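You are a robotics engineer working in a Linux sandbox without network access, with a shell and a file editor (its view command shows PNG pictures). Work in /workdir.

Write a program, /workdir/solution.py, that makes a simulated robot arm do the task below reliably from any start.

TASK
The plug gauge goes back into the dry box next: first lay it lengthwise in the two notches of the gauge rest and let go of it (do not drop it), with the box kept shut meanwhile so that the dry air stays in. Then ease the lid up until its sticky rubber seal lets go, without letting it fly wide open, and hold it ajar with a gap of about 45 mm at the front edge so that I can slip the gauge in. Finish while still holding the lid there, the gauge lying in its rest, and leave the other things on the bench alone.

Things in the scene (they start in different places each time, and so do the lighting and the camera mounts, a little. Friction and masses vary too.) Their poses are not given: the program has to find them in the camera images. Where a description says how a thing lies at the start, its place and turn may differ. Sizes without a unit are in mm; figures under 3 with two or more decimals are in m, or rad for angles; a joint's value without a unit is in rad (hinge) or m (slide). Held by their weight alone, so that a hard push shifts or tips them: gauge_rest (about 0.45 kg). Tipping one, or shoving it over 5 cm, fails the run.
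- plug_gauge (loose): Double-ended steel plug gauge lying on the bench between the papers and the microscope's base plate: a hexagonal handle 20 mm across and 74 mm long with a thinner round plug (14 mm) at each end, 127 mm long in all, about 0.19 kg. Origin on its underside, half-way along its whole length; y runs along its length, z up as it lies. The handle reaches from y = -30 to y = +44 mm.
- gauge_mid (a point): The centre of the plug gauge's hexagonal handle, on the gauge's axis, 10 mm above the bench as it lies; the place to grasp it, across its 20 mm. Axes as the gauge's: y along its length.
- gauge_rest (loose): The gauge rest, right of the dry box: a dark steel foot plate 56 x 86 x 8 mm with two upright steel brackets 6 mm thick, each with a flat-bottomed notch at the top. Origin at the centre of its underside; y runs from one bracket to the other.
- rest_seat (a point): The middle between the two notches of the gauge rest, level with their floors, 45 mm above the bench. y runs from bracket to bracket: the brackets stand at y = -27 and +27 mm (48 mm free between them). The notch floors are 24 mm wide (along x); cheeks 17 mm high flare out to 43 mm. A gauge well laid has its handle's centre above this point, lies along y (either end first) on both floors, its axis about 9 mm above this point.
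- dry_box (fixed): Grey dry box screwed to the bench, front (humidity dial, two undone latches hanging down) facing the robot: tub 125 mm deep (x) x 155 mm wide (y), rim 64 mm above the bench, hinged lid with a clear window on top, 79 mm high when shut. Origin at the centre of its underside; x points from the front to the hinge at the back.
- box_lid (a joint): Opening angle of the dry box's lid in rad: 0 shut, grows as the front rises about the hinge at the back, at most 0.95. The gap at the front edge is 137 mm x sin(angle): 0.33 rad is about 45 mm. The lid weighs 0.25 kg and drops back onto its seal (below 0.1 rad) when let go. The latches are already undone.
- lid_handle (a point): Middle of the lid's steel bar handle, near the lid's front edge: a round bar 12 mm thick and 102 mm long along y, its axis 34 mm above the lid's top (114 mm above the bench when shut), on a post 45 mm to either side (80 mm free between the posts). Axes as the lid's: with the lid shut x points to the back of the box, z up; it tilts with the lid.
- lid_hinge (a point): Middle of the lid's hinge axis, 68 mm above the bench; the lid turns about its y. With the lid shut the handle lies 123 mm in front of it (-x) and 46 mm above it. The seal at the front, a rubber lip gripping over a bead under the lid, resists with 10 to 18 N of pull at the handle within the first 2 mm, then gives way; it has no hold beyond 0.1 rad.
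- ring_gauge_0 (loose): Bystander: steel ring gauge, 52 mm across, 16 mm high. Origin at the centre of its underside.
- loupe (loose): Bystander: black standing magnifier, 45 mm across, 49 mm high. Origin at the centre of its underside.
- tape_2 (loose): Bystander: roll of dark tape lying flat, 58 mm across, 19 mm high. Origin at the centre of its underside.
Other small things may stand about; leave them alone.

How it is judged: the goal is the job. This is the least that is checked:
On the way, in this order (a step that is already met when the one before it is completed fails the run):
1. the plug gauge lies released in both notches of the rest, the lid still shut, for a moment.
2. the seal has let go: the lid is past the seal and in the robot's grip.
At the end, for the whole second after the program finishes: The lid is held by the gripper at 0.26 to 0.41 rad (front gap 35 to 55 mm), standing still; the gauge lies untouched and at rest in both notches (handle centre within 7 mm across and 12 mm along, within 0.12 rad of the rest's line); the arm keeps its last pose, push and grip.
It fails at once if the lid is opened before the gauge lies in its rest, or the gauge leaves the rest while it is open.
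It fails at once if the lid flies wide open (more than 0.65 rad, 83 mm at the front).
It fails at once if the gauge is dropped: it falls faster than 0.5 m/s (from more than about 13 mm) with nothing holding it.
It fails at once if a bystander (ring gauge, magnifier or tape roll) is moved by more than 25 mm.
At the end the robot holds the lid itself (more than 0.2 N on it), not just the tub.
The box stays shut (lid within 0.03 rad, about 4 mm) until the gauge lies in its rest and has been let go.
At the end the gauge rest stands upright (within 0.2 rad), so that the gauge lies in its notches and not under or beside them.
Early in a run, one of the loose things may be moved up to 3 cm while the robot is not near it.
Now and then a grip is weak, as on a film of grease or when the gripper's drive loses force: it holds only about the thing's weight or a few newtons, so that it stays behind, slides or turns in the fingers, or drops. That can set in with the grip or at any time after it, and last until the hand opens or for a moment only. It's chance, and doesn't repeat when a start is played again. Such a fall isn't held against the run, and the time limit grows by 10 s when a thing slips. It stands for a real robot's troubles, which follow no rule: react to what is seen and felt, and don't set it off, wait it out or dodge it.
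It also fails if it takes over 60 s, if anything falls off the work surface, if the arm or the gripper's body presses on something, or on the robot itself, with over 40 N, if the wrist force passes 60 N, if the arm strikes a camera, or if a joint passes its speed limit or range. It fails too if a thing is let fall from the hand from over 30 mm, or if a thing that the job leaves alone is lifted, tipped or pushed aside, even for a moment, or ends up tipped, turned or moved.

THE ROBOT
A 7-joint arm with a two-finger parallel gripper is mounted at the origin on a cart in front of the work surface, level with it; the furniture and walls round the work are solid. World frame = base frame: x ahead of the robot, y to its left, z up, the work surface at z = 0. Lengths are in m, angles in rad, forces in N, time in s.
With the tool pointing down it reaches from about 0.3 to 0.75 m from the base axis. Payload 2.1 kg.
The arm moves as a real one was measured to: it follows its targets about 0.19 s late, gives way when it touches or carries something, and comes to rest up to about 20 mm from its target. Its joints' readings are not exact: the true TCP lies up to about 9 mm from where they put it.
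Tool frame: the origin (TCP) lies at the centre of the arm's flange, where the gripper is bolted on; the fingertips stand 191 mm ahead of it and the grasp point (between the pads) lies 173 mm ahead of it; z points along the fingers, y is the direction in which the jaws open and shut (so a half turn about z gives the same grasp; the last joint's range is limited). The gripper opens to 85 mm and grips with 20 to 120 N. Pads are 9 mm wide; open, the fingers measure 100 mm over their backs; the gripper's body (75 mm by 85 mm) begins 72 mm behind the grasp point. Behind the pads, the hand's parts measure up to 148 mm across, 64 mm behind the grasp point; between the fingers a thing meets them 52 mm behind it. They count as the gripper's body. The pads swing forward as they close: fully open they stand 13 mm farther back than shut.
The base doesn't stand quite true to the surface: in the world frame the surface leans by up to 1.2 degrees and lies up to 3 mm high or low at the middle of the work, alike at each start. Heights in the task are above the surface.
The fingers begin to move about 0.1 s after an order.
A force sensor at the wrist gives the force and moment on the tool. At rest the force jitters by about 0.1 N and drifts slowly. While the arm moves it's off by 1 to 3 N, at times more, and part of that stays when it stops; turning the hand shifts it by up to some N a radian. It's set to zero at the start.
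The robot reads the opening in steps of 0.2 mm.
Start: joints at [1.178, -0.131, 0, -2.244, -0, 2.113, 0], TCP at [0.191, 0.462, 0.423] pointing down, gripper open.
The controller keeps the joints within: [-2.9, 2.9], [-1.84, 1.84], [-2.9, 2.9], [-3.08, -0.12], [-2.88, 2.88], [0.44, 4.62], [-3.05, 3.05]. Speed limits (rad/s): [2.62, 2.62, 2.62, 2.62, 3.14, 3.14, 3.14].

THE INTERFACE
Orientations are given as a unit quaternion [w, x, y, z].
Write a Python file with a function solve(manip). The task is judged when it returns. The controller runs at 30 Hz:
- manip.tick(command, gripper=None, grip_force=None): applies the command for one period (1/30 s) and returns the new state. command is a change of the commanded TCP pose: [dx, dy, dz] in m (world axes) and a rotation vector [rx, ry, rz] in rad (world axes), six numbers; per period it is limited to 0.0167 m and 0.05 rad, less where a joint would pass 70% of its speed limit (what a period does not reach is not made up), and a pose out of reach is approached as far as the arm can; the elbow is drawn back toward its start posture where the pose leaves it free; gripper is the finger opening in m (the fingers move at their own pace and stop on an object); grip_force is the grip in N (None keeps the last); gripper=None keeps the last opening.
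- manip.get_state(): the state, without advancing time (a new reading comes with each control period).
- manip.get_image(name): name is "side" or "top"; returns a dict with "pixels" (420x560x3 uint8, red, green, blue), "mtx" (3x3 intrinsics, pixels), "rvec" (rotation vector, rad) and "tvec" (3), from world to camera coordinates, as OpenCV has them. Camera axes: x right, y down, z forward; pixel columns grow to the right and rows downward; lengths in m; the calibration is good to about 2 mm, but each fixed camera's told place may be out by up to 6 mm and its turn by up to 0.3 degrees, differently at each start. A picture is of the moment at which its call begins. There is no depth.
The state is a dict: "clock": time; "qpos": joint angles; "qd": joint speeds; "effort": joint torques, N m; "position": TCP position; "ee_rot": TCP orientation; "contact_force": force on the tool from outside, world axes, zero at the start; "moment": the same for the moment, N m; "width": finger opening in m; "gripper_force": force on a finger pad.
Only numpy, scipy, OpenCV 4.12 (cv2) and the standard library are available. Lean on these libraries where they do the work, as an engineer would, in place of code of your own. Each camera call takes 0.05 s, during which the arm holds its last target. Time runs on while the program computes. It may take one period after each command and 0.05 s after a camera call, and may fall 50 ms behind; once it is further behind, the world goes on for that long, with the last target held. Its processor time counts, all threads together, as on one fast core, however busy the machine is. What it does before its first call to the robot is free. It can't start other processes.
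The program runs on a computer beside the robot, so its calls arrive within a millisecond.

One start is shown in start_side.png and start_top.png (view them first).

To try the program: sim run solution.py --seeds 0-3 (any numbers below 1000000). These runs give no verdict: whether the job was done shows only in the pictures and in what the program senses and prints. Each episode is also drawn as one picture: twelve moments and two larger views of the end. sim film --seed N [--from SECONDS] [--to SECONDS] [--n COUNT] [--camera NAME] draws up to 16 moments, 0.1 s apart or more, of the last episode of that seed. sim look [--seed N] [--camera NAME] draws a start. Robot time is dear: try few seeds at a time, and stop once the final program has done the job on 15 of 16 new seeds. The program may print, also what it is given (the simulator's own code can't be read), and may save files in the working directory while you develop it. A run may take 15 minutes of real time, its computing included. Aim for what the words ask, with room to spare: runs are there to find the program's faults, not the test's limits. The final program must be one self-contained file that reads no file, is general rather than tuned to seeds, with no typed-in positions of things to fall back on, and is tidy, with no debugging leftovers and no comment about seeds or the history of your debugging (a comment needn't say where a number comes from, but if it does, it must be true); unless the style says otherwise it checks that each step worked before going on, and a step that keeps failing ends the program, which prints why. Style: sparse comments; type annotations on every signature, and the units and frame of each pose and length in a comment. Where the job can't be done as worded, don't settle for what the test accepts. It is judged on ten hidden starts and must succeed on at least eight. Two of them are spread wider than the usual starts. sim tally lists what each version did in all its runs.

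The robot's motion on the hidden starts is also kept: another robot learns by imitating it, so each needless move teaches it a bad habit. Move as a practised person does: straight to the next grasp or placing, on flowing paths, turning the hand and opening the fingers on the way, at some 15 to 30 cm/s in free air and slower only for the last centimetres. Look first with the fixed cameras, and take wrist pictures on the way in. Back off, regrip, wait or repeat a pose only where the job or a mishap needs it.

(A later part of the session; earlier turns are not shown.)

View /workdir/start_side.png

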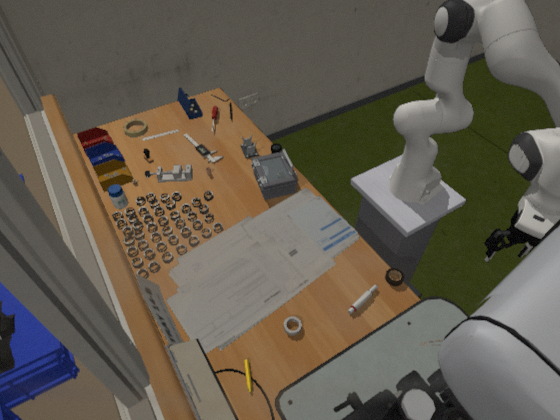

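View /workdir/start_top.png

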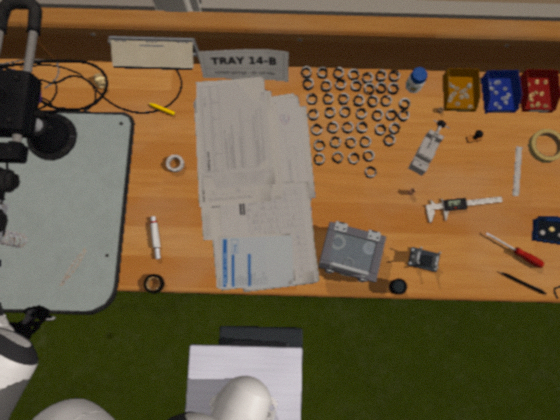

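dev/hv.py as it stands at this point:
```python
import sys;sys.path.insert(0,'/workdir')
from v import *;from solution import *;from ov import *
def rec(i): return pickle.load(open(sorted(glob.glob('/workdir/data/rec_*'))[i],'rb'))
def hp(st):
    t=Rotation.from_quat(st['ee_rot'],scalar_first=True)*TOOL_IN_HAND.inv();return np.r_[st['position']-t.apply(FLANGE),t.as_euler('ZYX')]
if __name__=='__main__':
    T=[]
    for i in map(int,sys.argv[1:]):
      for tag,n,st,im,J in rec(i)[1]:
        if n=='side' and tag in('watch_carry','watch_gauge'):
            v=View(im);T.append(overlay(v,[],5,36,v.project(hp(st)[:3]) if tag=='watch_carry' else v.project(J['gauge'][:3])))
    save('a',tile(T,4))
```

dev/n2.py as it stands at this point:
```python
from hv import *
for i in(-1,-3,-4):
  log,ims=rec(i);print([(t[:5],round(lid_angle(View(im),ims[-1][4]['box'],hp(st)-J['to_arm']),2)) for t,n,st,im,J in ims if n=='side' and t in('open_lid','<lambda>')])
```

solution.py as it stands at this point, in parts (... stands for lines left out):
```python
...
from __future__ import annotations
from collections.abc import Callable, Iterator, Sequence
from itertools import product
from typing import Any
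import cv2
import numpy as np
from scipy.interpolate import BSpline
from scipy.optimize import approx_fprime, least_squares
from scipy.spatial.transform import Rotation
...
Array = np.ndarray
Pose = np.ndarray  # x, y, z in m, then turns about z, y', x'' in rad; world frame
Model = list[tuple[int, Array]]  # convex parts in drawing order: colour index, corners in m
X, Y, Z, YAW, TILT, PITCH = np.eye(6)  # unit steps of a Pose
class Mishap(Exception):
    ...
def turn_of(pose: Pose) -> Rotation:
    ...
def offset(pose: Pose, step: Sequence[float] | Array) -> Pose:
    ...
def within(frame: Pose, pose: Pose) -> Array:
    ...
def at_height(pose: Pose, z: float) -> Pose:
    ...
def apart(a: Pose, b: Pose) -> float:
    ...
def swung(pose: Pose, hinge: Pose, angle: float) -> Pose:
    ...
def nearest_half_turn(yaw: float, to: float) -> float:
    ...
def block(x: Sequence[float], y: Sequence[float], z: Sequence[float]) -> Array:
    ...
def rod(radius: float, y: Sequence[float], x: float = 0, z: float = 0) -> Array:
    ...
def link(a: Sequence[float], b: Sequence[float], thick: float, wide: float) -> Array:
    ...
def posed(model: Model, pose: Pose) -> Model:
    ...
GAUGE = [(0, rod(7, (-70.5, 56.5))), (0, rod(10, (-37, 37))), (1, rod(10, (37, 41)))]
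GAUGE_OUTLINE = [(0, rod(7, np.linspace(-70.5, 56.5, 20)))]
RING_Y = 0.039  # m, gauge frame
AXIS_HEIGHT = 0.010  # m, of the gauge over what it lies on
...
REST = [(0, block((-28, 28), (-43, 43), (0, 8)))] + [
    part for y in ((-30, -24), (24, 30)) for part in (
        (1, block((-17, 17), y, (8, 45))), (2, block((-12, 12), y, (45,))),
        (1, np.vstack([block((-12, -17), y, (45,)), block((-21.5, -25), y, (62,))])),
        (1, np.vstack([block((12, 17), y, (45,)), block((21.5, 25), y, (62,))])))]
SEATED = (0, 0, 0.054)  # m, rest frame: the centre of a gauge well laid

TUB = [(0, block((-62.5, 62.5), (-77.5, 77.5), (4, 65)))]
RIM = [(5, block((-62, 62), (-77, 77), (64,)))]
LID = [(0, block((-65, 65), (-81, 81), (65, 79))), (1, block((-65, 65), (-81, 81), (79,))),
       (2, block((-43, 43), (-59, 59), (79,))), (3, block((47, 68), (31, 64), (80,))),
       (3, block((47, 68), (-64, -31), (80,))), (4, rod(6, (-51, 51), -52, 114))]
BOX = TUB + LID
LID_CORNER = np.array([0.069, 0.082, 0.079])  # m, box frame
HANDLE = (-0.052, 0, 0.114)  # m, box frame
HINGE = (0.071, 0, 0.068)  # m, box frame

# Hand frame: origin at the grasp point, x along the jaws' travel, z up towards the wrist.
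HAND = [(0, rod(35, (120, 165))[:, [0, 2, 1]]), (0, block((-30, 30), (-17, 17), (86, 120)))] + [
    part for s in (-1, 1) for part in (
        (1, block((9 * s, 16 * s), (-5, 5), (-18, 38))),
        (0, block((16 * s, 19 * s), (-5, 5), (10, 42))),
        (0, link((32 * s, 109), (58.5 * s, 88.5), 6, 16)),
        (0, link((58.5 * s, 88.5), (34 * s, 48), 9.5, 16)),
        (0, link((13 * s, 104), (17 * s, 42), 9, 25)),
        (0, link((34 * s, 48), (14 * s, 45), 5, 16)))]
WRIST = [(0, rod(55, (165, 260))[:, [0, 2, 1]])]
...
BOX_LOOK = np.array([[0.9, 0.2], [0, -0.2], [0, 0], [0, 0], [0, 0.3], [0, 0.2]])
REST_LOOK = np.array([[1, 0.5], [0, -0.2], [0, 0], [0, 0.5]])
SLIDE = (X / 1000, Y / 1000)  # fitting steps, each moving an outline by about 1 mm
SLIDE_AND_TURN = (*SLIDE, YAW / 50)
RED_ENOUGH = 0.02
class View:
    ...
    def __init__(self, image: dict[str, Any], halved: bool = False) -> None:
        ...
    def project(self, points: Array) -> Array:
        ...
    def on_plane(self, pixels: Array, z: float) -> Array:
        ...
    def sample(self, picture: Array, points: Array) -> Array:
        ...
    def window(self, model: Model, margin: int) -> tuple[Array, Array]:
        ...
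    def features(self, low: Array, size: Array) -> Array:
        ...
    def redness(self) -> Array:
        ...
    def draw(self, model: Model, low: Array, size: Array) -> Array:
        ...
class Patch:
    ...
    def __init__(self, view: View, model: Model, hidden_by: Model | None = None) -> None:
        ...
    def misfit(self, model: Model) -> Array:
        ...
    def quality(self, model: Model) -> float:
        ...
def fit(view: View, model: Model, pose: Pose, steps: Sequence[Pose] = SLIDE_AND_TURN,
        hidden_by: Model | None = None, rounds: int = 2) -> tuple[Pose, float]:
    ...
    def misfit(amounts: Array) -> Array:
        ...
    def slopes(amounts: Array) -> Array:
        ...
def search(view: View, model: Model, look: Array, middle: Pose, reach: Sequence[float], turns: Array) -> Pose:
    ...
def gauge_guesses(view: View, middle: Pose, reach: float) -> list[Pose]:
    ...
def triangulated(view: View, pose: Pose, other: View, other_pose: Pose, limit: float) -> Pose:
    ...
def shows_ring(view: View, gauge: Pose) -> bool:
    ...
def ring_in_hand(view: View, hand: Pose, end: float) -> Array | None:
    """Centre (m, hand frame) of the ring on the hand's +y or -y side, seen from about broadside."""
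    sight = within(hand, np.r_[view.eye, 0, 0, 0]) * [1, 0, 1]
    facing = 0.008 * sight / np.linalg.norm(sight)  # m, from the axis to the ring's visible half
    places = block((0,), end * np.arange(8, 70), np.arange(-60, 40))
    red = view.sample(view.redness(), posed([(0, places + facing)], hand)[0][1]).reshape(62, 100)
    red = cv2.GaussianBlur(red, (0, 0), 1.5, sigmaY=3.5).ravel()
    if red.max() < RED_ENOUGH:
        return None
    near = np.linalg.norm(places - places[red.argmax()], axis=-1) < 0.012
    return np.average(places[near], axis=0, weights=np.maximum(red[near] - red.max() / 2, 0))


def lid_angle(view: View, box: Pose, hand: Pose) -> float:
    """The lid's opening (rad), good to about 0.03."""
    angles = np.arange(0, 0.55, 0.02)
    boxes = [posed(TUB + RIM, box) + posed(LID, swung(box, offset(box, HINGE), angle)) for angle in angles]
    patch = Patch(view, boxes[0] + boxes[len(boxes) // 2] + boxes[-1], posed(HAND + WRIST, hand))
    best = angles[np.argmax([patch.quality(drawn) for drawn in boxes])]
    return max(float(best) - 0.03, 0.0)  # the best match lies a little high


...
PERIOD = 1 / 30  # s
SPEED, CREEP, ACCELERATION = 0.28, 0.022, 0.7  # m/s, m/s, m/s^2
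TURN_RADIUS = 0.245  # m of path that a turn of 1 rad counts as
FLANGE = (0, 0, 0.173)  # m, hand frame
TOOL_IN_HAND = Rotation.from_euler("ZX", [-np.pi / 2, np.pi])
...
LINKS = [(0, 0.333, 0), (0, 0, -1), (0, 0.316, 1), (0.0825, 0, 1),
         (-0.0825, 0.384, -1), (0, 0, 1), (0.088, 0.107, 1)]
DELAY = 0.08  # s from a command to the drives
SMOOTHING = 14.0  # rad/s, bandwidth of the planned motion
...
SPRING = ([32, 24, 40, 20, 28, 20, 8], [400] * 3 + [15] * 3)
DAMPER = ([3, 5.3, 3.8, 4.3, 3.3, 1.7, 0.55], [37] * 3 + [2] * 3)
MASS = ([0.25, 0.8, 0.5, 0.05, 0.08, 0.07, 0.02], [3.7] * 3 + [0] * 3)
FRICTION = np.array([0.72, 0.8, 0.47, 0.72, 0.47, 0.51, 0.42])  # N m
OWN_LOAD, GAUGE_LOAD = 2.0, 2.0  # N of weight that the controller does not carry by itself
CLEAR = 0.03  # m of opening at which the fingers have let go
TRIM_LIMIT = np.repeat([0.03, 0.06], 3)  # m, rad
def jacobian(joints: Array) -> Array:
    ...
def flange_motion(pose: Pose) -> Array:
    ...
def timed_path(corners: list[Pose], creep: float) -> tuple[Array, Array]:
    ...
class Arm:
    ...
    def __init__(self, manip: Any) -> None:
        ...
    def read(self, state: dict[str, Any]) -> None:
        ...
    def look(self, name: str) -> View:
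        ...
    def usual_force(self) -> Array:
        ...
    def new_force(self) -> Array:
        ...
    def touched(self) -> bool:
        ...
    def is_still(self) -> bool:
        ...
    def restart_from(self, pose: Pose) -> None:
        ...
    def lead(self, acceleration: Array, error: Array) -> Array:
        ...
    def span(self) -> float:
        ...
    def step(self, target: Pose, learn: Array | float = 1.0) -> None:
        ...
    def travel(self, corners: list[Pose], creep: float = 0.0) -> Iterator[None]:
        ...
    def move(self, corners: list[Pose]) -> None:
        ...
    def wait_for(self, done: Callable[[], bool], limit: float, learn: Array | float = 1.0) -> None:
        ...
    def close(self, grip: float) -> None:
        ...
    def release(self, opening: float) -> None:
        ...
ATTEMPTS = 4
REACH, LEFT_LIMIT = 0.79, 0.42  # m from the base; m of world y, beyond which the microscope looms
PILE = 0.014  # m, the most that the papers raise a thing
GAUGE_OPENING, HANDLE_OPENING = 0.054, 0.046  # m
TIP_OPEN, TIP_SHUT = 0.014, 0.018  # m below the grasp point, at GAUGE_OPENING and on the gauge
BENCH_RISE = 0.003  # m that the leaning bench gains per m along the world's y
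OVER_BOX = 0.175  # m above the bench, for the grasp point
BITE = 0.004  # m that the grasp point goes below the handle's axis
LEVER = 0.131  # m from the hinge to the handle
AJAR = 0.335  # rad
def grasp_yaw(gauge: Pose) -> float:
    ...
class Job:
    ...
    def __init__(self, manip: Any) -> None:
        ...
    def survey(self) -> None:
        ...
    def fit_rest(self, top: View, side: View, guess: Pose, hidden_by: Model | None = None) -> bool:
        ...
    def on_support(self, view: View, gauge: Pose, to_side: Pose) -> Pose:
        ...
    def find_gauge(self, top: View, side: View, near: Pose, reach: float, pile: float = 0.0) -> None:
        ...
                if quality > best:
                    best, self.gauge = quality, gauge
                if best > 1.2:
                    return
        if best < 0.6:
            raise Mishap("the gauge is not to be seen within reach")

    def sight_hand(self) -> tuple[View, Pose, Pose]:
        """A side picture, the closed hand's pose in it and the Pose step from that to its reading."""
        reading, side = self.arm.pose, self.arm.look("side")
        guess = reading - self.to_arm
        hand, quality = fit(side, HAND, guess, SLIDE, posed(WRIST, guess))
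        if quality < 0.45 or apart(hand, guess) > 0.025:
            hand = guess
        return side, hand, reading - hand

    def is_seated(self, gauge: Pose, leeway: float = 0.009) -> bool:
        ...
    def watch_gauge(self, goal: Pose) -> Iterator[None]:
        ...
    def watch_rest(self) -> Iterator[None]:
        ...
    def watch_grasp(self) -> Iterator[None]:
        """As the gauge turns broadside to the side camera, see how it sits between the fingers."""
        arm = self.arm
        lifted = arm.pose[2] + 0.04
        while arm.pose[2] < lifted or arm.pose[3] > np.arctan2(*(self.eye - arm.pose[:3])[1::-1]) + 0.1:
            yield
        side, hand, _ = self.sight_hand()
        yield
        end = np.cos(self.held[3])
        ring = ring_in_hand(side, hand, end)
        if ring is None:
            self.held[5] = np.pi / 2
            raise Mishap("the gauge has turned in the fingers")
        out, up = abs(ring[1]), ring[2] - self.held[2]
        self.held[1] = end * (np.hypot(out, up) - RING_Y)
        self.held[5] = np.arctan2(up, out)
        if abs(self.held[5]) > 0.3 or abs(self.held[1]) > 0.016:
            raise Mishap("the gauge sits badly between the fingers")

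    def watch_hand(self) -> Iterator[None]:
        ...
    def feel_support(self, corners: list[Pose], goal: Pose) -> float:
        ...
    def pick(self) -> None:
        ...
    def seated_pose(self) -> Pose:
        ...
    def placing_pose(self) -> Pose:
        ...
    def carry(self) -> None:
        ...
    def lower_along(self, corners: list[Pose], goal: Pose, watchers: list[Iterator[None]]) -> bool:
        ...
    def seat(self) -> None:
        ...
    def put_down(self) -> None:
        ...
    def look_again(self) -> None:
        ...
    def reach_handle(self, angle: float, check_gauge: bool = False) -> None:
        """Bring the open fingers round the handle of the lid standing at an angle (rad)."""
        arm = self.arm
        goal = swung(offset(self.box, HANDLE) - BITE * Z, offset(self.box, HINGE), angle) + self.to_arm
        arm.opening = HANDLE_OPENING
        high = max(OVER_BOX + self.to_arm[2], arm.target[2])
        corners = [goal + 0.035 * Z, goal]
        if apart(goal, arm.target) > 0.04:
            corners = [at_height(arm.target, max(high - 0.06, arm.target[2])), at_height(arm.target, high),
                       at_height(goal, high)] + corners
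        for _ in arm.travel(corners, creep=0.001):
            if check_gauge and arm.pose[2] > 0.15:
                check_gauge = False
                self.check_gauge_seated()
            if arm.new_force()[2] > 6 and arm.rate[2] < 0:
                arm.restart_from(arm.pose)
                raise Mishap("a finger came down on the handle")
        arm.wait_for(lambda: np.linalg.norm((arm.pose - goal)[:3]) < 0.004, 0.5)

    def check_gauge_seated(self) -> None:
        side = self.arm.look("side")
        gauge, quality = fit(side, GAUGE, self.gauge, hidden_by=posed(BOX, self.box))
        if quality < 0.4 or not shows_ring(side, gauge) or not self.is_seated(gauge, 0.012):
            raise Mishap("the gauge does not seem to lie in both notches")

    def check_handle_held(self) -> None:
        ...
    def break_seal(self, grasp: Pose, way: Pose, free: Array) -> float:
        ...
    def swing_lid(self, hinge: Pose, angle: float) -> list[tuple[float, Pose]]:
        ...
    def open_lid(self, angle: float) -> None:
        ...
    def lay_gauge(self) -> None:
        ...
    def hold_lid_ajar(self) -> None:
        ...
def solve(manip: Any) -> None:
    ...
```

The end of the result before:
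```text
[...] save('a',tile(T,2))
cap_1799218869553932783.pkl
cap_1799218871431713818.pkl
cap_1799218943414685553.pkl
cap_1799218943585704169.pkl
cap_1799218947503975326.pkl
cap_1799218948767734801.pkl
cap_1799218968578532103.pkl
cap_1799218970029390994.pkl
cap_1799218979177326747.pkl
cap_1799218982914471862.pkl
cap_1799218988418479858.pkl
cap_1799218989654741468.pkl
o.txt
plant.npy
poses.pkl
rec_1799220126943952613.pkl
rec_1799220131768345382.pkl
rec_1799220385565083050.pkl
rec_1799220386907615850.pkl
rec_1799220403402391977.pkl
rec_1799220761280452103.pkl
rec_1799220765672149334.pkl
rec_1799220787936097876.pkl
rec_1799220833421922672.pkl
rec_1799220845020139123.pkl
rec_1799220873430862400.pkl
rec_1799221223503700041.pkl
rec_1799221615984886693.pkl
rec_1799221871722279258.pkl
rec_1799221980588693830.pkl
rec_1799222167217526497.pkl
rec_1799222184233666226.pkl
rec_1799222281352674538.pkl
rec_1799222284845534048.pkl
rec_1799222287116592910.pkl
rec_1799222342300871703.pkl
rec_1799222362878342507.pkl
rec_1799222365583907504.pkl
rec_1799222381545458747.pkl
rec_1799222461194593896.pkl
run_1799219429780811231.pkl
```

```bash
cd /workdir && cat -n solution.py | sed -n 896,990p; cat dev/ov.py dev/v.py dev/faults.py dev/fc.py; sim tally
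```

```text
   896	        # The seal pulls hard only on a shut lid, so a late hard pull tells how far the handle slid.
   897	        force, pose = min(met, key=lambda sample: sample[0])
   898	        short = max((pose - grasp) @ way - 0.005, 0) / LEVER if free[2] - force > 9 else 0.0
   899	        seen = lid_angle(arm.look("side"), self.box, arm.pose - self.to_arm)
   900	        if abs(AJAR - short - seen) > (0.065 if angle == 0 else 0.035):
   901	            short = AJAR - seen
   902	        if short > 0.17:
   903	            raise Mishap("the lid stayed behind")
   904	        if abs(short) > 0.035:
   905	            self.swing_lid(hinge, short)
   906	        arm.step(arm.target, 0.0)
   907	        self.check_handle_held()
   908	
   909	    # The whole
   910	
   911	    def lay_gauge(self) -> None:
   912	        """Lay the gauge in the rest and bring the hand to the lid's handle."""
   913	        for _ in range(ATTEMPTS):
   914	            try:
   915	                laid = self.is_seated(self.gauge)
   916	                if not laid:
   917	                    self.pick()
   918	                    self.carry()
   919	                    self.seat()
   920	                self.reach_handle(0.0, check_gauge=not laid)
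   921	                return
   922	            except Mishap as mishap:
   923	                print(f"{self.arm.clock:.1f} s: {mishap}; looking again.")
   924	                self.look_again()
   925	        raise Mishap(f"the gauge could not be laid in its rest in {ATTEMPTS} tries")
   926	
   927	    def hold_lid_ajar(self) -> None:
   928	        arm = self.arm
   929	        for attempt in range(ATTEMPTS):
   930	            try:
   931	                angle = 0.0
   932	                if attempt:
   933	                    arm.restart_from(arm.pose)
   934	                    arm.release(HANDLE_OPENING)
   935	                    angle = min(lid_angle(arm.look("side"), self.box, arm.pose - self.to_arm), 0.1)
   936	                    self.reach_handle(angle)
   937	                self.open_lid(angle)
   938	                return
   939	            except Mishap as mishap:
   940	                print(f"{arm.clock:.1f} s: {mishap}; gripping again.")
   941	        raise Mishap(f"the lid could not be held ajar in {ATTEMPTS} tries")
   942	
   943	
   944	def solve(manip: Any) -> None:
   945	    job = Job(manip)
   946	    try:
   947	        job.survey()
   948	        job.lay_gauge()
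   949	        job.hold_lid_ajar()
   950	    except Mishap as mishap:
   951	        print(f"Stopped: {mishap}.")
import numpy as np,cv2
def overlay(v,model,k=6,half=36,c=None,g=.7):
    if c is None:c=v.project(np.vstack([p for _,p in model])).mean(0)
    c=np.round(c).astype(int)
    a=cv2.getRectSubPix(np.clip(255*(v.rgb/255)**g,0,255).astype(np.uint8),(2*half+1,2*half+1),tuple(map(float,c)))
    a=cv2.resize(a,None,fx=k,fy=k,interpolation=cv2.INTER_CUBIC)
    for _,p in model:
        uv=(v.project(p)-c+half+.5)*k-.5
        cv2.polylines(a,[cv2.convexHull(uv.round().astype(np.int32))],True,(0,255,255),1)
    return a
def tile(T,n):
    T=list(T)
    while len(T)%n:T.append(T[0]*0)
    return np.vstack([np.hstack(T[i:i+n]) for i in range(0,len(T),n)])
import numpy as np,cv2,pickle,glob
def caps(): return [pickle.load(open(f,'rb')) for f in sorted(glob.glob('/workdir/data/cap_*.pkl'))]
def ortho(im,x0,x1,y0,y1,z,res):
    xs=x1-res*np.arange(round((x1-x0)/res)); ys=y1-res*np.arange(round((y1-y0)/res))
    X,Y=np.meshgrid(xs,ys,indexing='ij')
    P=np.stack([X,Y,np.full_like(X,z)],-1).reshape(-1,3)
    R=cv2.Rodrigues(np.array(im['rvec'],float))[0]; c=P@R.T+np.ravel(im['tvec']); u=c@im['mtx'].T; u=(u[:,:2]/u[:,2:]).reshape(*X.shape,2).astype(np.float32)
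    return cv2.remap(im['pixels'],u[...,0],u[...,1],cv2.INTER_CUBIC)
def save(n,a): cv2.imwrite('/workdir/pics/'+n+'.png',a[...,::-1])
def avg(l):
    d=dict(l[0]); d['pixels']=np.mean([i['pixels'] for i in l],0).round().astype(np.uint8); return d
class Fault:
    """plan: list of (name, condition(tag,job), ticks, opening); each fires once"""
    def __init__(s,plan): s.plan=list(plan); s.left=0
    def before(s,tag,job,g,f):
        if s.left<=0 and s.plan and s.plan[0][1](tag,job):
            n,_,s.left,s.g=s.plan.pop(0); print('FAULT',n,job.arm.clock)
        if s.left>0:
            s.left-=1
            if g==0: return s.g,f
        return g,f
    def after(s,st): return st
import sys
sys.path.insert(0,'/workdir/dev')
import rec,faults
def solve(m): rec.solve(m,faults.Fault([('lid part',lambda t,j:t=='break_seal' and j.arm.new_force()[2]<-5,5,.0135)]))
versions 1-1: 2 runs
version 2, dev/cap.py: 20 runs, on seeds 2-11; peak wrist force 0 N, highest fall 0 mm, largest shift of a thing to be left alone 0 mm
version 3, dev/cap.py: 10 runs, on seeds 2-11; peak wrist force 0 N, highest fall 0 mm, largest shift of a thing to be left alone 0 mm
version 4, dev/exp.py: 1 runs, on seeds 3; peak wrist force 13 N, highest fall 0 mm, largest shift of a thing to be left alone 0 mm
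version 5, dev/rec.py: 5 runs, on seeds 0-2; peak wrist force 30 N, highest fall 0 mm, largest shift of a thing to be left alone 0 mm
version 6, dev/rec.py: 6 runs, on seeds 2-7; peak wrist force 13 N, highest fall 0 mm, largest shift of a thing to be left alone 6 mm
version 7, dev/fa.py: 1 runs, on seeds 3; peak wrist force 14 N, highest fall 0 mm, largest shift of a thing to be left alone 0 mm
version 8, dev/fb.py: 2 runs, on seeds 8; peak wrist force 21 N, highest fall 84 mm, largest shift of a thing to be left alone 0 mm
version 9, dev/fc.py: 1 runs, on seeds 9; peak wrist force 14 N, highest fall 43 mm, largest shift of a thing to be left alone 0 mm
version 10, dev/fc.py: 1 runs, on seeds 10; peak wrist force 11 N, highest fall 713 mm, largest shift of a thing to be left alone 0 mm
version 11, dev/fc.py: 1 runs, on seeds 10; peak wrist force 11 N, highest fall 0 mm, largest shift of a thing to be left alone 0 mm
version 12, dev/fb.py: 1 runs, on seeds 11; peak wrist force 14 N, highest fall 0 mm, largest shift of a thing to be left alone 0 mm
version 13, dev/rec.py: 8 runs, on seeds 20-27; peak wrist force 14 N, highest fall 0 mm, largest shift of a thing to be left alone 0 mm
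The program as it stands hasn't run.
```

```bash
cd /workdir/dev && cat > n2.py <<'E'
from hv import *
T=[];F=[]
for i in range(2,25):
  log,ims=rec(i);J=ims[-1][4]
  for tag,n,st,im,Jn in ims:
    if n=='side' and tag in('survey','open_lid','check_gauge_seated','hold_lid_ajar'): F.append((i,tag,im,J['box'],hp(st)-J['to_arm']))
pickle.dump(F,open('F.pkl','wb'))
for i,tag,im,box,hand in F:
  if tag in('open_lid','hold_lid_ajar'):
    v=View(im);a=overlay(v,[],3,55,v.project(box[:3]+[0,0,.08]));cv2.putText(a,'%d %s'%(i,tag[:4]),(3,14),0,.5,(255,255,0));T.append(a)
save('a',tile(T,6));print(len(T),v.eye)
E
python n2.py
```

View /workdir/pics/a.png

```text
22 [0.98953716 0.64537    1.06737145]
```

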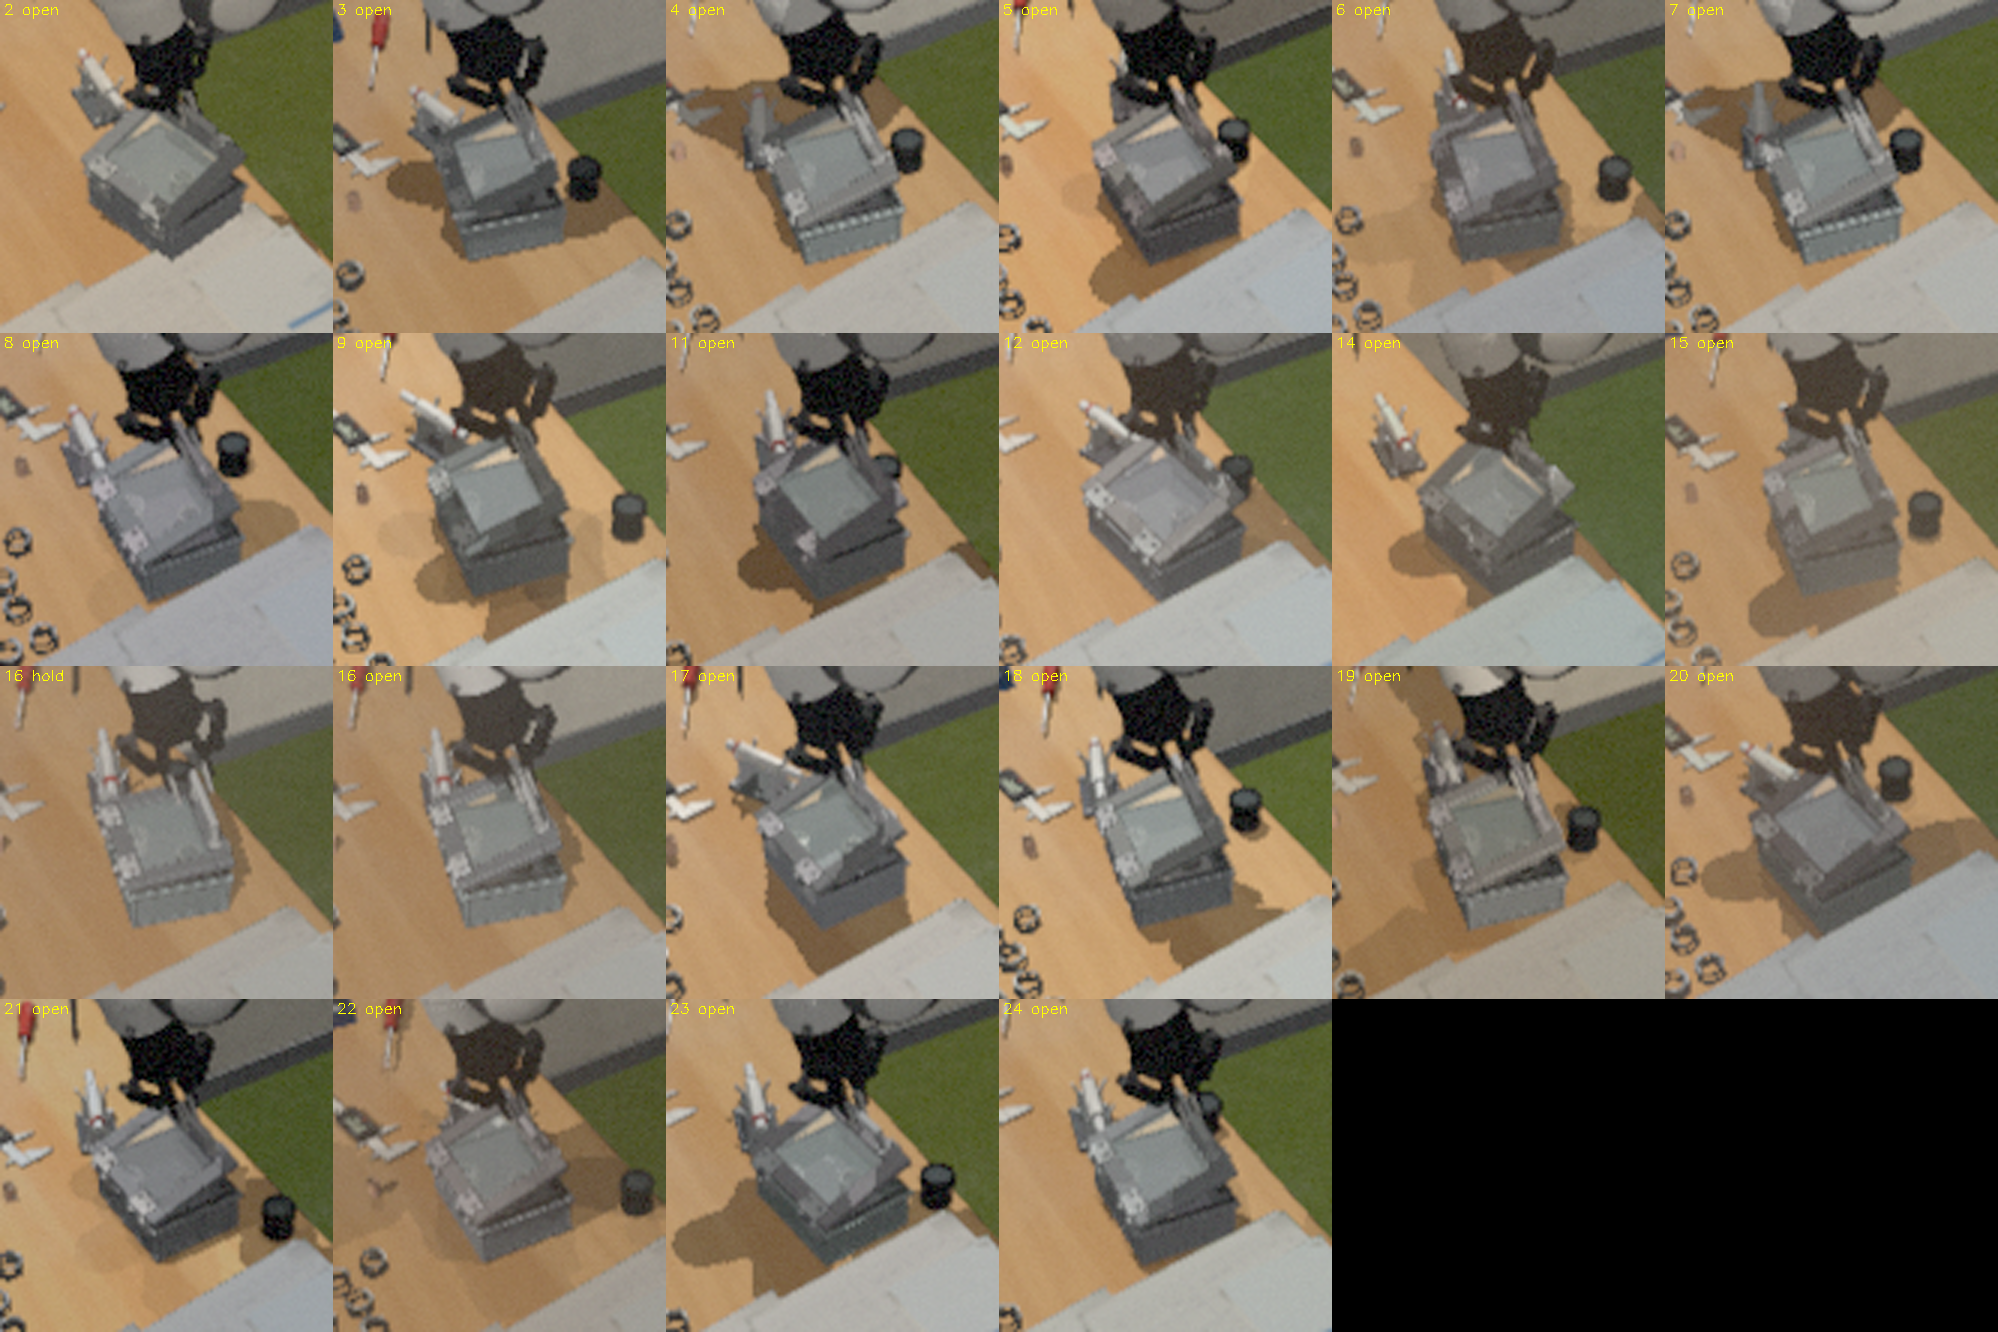

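```bash
cd /workdir/dev && cat > n3.py <<'E'
from hv import *
import time
np.set_printoptions(linewidth=250,precision=2,suppress=True)
F=pickle.load(open('F.pkl','rb'))
def run(name,edges,xr=(-60,20),sig=.6,cap=1):
  o=[]
  for i,tag,im,box,hand in F:
    v=View(im);A=np.arange(0,.55,.01)
    pic=cv2.GaussianBlur(np.log(v.rgb[...,2]+20),(0,0),sig)
    sc=[]
    for a in A:
      lid=swung(box,offset(box,HINGE),a);s=0
      for y,z in edges:
        P=posed([(0,block(np.linspace(*xr,16),(y,),(z-3,z+3)))],lid)[0][1].reshape(16,2,3)
        d=np.diff(v.sample(pic,P),axis=1)[:,0]
        s+=abs(np.clip(d,-cap,cap).mean())
      sc.append(s)
    o.append(A[np.argmax(sc)])
  o=np.array(o);t=np.array([f[1] for f in F])
  print(name,o[t=='open_lid'],o[t=='hold_lid_ajar'],'shut',np.sort(o[(t=='survey')|(t=='check_gauge_seated')])[-5:])
E=[(81,65),(81,79),(59,79),(-59,79),(-81,79)]
for e in E: run(str(e),[e])
run('all',E);run('all cap',E,cap=.12);run('near',E[:3]);run('near cap',E[:3],cap=.12);run('4',E[:4],cap=.15)
print('old',np.array([lid_angle(View(im),box,hand) for i,tag,im,box,hand in F if tag=='open_lid']))
E
python n3.py
```

```text
(81, 65) [0.03 0.03 0.05 0.04 0.04 0.06 0.03 0.05 0.04 0.47 0.03 0.03 0.03 0.03 0.03 0.04 0.03 0.46 0.04 0.06 0.04] [0.03] shut [0.15 0.15 0.15 0.16 0.17]
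(81, 79) [0.02 0.54 0.25 0.   0.54 0.27 0.3  0.54 0.02 0.33 0.35 0.54 0.24 0.   0.54 0.21 0.34 0.31 0.28 0.34 0.  ] [0.01] shut [0.01 0.05 0.06 0.24 0.24]
(59, 79) [0.31 0.33 0.   0.33 0.34 0.02 0.   0.34 0.33 0.   0.39 0.31 0.04 0.31 0.32 0.01 0.3  0.03 0.03 0.   0.33] [0.14] shut [0.39 0.39 0.39 0.42 0.42]
(-59, 79) [0.18 0.22 0.25 0.21 0.23 0.25 0.39 0.25 0.3  0.23 0.35 0.53 0.38 0.23 0.54 0.54 0.25 0.22 0.21 0.25 0.24] [0.54] shut [0.29 0.32 0.34 0.39 0.5 ]
(-81, 79) [0.32 0.01 0.26 0.28 0.   0.21 0.18 0.27 0.07 0.23 0.06 0.31 0.24 0.19 0.36 0.29 0.   0.2  0.25 0.03 0.28] [0.11] shut [0.26 0.32 0.45 0.54 0.54]
all [0.02 0.02 0.04 0.34 0.3  0.05 0.02 0.29 0.3  0.28 0.03 0.33 0.38 0.01 0.35 0.36 0.03 0.02 0.03 0.05 0.28] [0.03] shut [0.01 0.01 0.03 0.03 0.03]
all cap [0.24 0.01 0.31 0.34 0.3  0.33 0.02 0.28 0.   0.25 0.02 0.35 0.31 0.   0.   0.38 0.03 0.02 0.01 0.03 0.28] [0.06] shut [0.05 0.06 0.06 0.07 0.07]
near [0.02 0.02 0.04 0.33 0.31 0.05 0.02 0.34 0.03 0.04 0.4  0.34 0.03 0.01 0.31 0.04 0.03 0.03 0.03 0.05 0.02] [0.02] shut [0.12 0.12 0.12 0.12 0.14]
near cap [0.01 0.01 0.02 0.33 0.01 0.33 0.01 0.02 0.04 0.05 0.4  0.01 0.31 0.01 0.   0.38 0.03 0.01 0.01 0.03 0.01] [0.05] shut [0.07 0.08 0.09 0.09 0.1 ]
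4 [0.01 0.01 0.31 0.02 0.3  0.33 0.02 0.03 0.3  0.04 0.39 0.54 0.39 0.   0.   0.38 0.27 0.03 0.02 0.04 0.02] [0.04] shut [0.06 0.08 0.08 0.22 0.27]
old [0.33 0.31 0.35 0.35 0.33 0.35 0.33 0.35 0.31 0.33 0.41 0.31 0.35 0.33 0.51 0.33 0.29 0.33 0.39 0.33 0.35]
```

```bash
cd /workdir/dev && cat > n4.py <<'E'
from hv import *
import time
np.set_printoptions(linewidth=250,precision=2,suppress=True)
F=pickle.load(open('F.pkl','rb'))
def run(name,mk,mid=14):
  o=[];t0=time.time()
  for i,tag,im,box,hand in F:
    v=View(im);A=np.arange(0,.55,.02)
    B=[mk(box,swung(box,offset(box,HINGE),a)) for a in A]
    P=Patch(v,B[0]+B[mid]+B[-1],posed(HAND+WRIST,hand))
    o.append(A[np.argmax([P.quality(b) for b in B])])
  o=np.array(o);t=np.array([f[1] for f in F]);k=o[t=='open_lid']
  print(name,k,'%.3f %.3f'%(k.mean(),k.std()),o[t=='hold_lid_ajar'],'shut',np.sort(o[(t=='survey')|(t=='check_gauge_seated')])[-5:],(time.time()-t0)/len(F))
W=[(6,block((-43,43),(-59,59),(79,)))]
for split in(30,45):
  IN=[(2,block((-62,62),(-77,split),(64,))),(5,block((-62,62),(split,77),(64,)))]
  FR=[(0,block((-65,65),(81,),(65,79))),(0,block((65,),(-81,81),(65,79)))]+[(1,block(x,y,(79,))) for x,y in(((-65,-43),(-81,81)),((43,65),(-81,81)),((-65,65),(59,81)),((-65,65),(-81,-59)))]+LID[3:]
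  run('wedge',lambda b,l:posed(W,l)+posed(TUB+IN,b)+posed(FR,l))
  FR2=[(0,block((-65,65),(-81,-59),(65,79))),(0,block((-65,-43),(-81,81),(65,79)))]+FR
  run('wedge thick',lambda b,l:posed(W,l)+posed(TUB+IN,b)+posed(FR2,l))
  FR3=[(1,block((-65,65),(-81,-59),(72,79))),(1,block((-65,-43),(-81,81),(72,79)))]+FR
  run('wedge thick2',lambda b,l:posed(W,l)+posed(TUB+IN,b)+posed(FR3,l))
E
python n4.py
```

```text
wedge [0.36 0.32 0.38 0.38 0.36 0.38 0.36 0.38 0.34 0.38 0.44 0.34 0.38 0.38 0.4  0.36 0.36 0.34 0.42 0.36 0.38] 0.371 0.027 [0.12] shut [0.02 0.02 0.04 0.04 0.06] 0.11998958436269609
wedge thick [0.36 0.38 0.38 0.38 0.38 0.4  0.36 0.4  0.4  0.36 0.46 0.4  0.38 0.38 0.42 0.36 0.36 0.38 0.42 0.38 0.38] 0.387 0.024 [0.12] shut [0.04 0.04 0.04 0.04 0.04] 0.12027907749963185
wedge thick2 [0.36 0.34 0.38 0.38 0.36 0.38 0.36 0.36 0.36 0.36 0.44 0.34 0.38 0.36 0.4  0.36 0.32 0.34 0.42 0.36 0.38] 0.369 0.027 [0.12] shut [0.02 0.02 0.02 0.02 0.04] 0.1198745644281781
wedge [0.36 0.3  0.36 0.38 0.34 0.36 0.36 0.36 0.34 0.36 0.44 0.34 0.36 0.36 0.38 0.36 0.32 0.34 0.42 0.34 0.38] 0.360 0.030 [0.12] shut [0.02 0.04 0.04 0.04 0.06] 0.11526491528465635
wedge thick [0.36 0.34 0.36 0.38 0.38 0.38 0.36 0.38 0.38 0.36 0.46 0.34 0.38 0.38 0.38 0.36 0.36 0.38 0.42 0.38 0.38] 0.376 0.025 [0.12] shut [0.04 0.04 0.04 0.04 0.06] 0.12522624030945792
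wedge thick2 [0.36 0.32 0.36 0.38 0.34 0.36 0.36 0.36 0.36 0.36 0.44 0.34 0.38 0.36 0.36 0.36 0.32 0.34 0.38 0.34 0.36] 0.359 0.024 [0.12] shut [0.02 0.02 0.02 0.04 0.04] 0.11832167988731748
```

```bash
cd /workdir && python - <<'E'
s=open('solution.py').read()
def rep(a,b):
    global s
    assert s.count(a)==1,a
    s=s.replace(a,b)
rep('''RIM = [(5, block((-62, 62), (-77, 77), (64,)))]
LID = [(0, block((-65, 65), (-81, 81), (65, 79))), (1, block((-65, 65), (-81, 81), (79,))),
       (2, block((-43, 43), (-59, 59), (79,))), (3, block((47, 68), (31, 64), (80,))),
       (3, block((47, 68), (-64, -31), (80,))), (4, rod(6, (-51, 51), -52, 114))]
BOX = TUB + LID
''','''WINDOW = block((-43, 43), (-59, 59), (79,))
FITTINGS = [(3, block((47, 68), (31, 64), (80,))), (3, block((47, 68), (-64, -31), (80,))),
            (4, rod(6, (-51, 51), -52, 114))]
BOX = TUB + [(0, block((-65, 65), (-81, 81), (65, 79))), (1, block((-65, 65), (-81, 81), (79,))),
             (2, WINDOW)] + FITTINGS
# The opened box as the side camera sees it: the inside shows through the window and the gap.
INSIDE = [(2, block((-62, 62), (-77, 45), (64,))), (5, block((-62, 62), (45, 77), (64,)))]
LID_FRAME = [(1, block((-65, 65), (-81, -59), (72, 79))), (1, block((-65, -43), (-81, 81), (72, 79))),
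             (0, block((-65, 65), (81,), (65, 79))), (0, block((65,), (-81, 81), (65, 79))),
             (1, block((-65, 65), (59, 81), (79,))), (1, block((43, 65), (-81, 81), (79,)))] + FITTINGS
''')
rep('''    angles = np.arange(0, 0.55, 0.02)
    boxes = [posed(TUB + RIM, box) + posed(LID, swung(box, offset(box, HINGE), angle)) for angle in angles]
''','''    angles = np.arange(0, 0.5, 0.02)
    lids = [swung(box, offset(box, HINGE), angle) for angle in angles]
    boxes = [posed([(6, WINDOW)], lid) + posed(TUB + INSIDE, box) + posed(LID_FRAME, lid) for lid in lids]
''')
rep("max(float(best) - 0.03, 0.0)","max(float(best) - 0.025, 0.0)")
rep('''        if abs(AJAR - short - seen) > (0.065 if angle == 0 else 0.035):
            short = AJAR - seen
        if short > 0.17:
            raise Mishap("the lid stayed behind")
        if abs(short) > 0.035:
''','''        if AJAR - short - seen > 0.065:  # a sliding handle can only lag behind the hand
            short = AJAR - seen - 0.025
        if short > 0.15:
            raise Mishap("the lid stayed behind")
        if short > 0.035:
''')
rep('''    red = cv2.GaussianBlur(red, (0, 0), 1.5, sigmaY=3.5).ravel()
    if red.max() < RED_ENOUGH:''','''    red = cv2.GaussianBlur(red, (0, 0), 3.5, sigmaY=1.5).ravel()
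    if red.max() < 0.7 * RED_ENOUGH:''')
open('solution.py','w').write(s)
E
cd dev; cat > n5.py <<'E'
from hv import *
np.set_printoptions(linewidth=250,precision=3,suppress=True)
F=pickle.load(open('F.pkl','rb'))
o=np.array([lid_angle(View(im),box,hand) for i,tag,im,box,hand in F]);t=np.array([f[1] for f in F])
print(o[t=='open_lid'],o[t=='hold_lid_ajar'],np.sort(o[(t=='survey')|(t=='check_gauge_seated')])[-5:])
for i in range(2,25):
  log,ims=rec(i)
  for tag,n,st,im,J in ims:
    if tag=='sight_hand':
      v=View(im);g=hp(st)-J['to_arm']
      if g[1]<J['rest'][1]+.1: continue
      h,q=fit(v,HAND,g,SLIDE,posed(WRIST,g))
      if q<.45 or apart(h,g)>.025:h=g
      end=np.cos(J['held'][3]);r=ring_in_hand(v,h,end);r2=ring_in_hand(v,h,-end)
      print(i,'%.2f'%q,None if r is None else '%.1f %.2f'%(1e3*(np.hypot(r[1],r[2]-J['held'][2])-RING_Y),np.arctan2(r[2]-J['held'][2],abs(r[1]))),'other end',r2)
E
python n5.py
```

```text
[0.335 0.275 0.335 0.355 0.315 0.335 0.335 0.335 0.335 0.335 0.415 0.315 0.355 0.335 0.335 0.335 0.295 0.315 0.335 0.315 0.355] [0.095] [0.    0.    0.015 0.015 0.035]
5 0.71 -6.7 0.03 other end None
6 0.75 -7.6 0.05 other end None
7 0.62 -2.0 -0.10 other end None
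8 0.64 1.9 -0.10 other end [0.   0.02 0.03]
9 0.80 1.0 -0.21 other end None
10 0.66 -5.0 -0.04 other end None
10 0.66 -5.3 -0.07 other end None
10 0.68 -5.9 -0.00 other end None
11 0.67 -3.4 -0.09 other end None
12 0.78 2.4 -0.21 other end None
13 0.80 -7.2 -0.19 other end None
14 0.81 -6.3 0.01 other end None
15 0.84 -7.5 -0.19 other end None
16 0.76 -6.2 0.05 other end None
17 0.77 1.2 0.08 other end [0.    0.009 0.017]
18 0.75 -1.1 -0.04 other end None
19 0.67 1.4 -0.01 other end None
20 0.76 4.2 -0.08 other end [ 0.     0.043 -0.054]
20 0.78 4.5 -0.20 other end [ 0.     0.053 -0.056]
21 0.59 -5.8 -0.08 other end None
22 0.76 5.6 -0.07 other end None
23 0.68 -1.4 -0.21 other end [ 0.    -0.011  0.005]
24 0.72 2.6 -0.09 other end None
```

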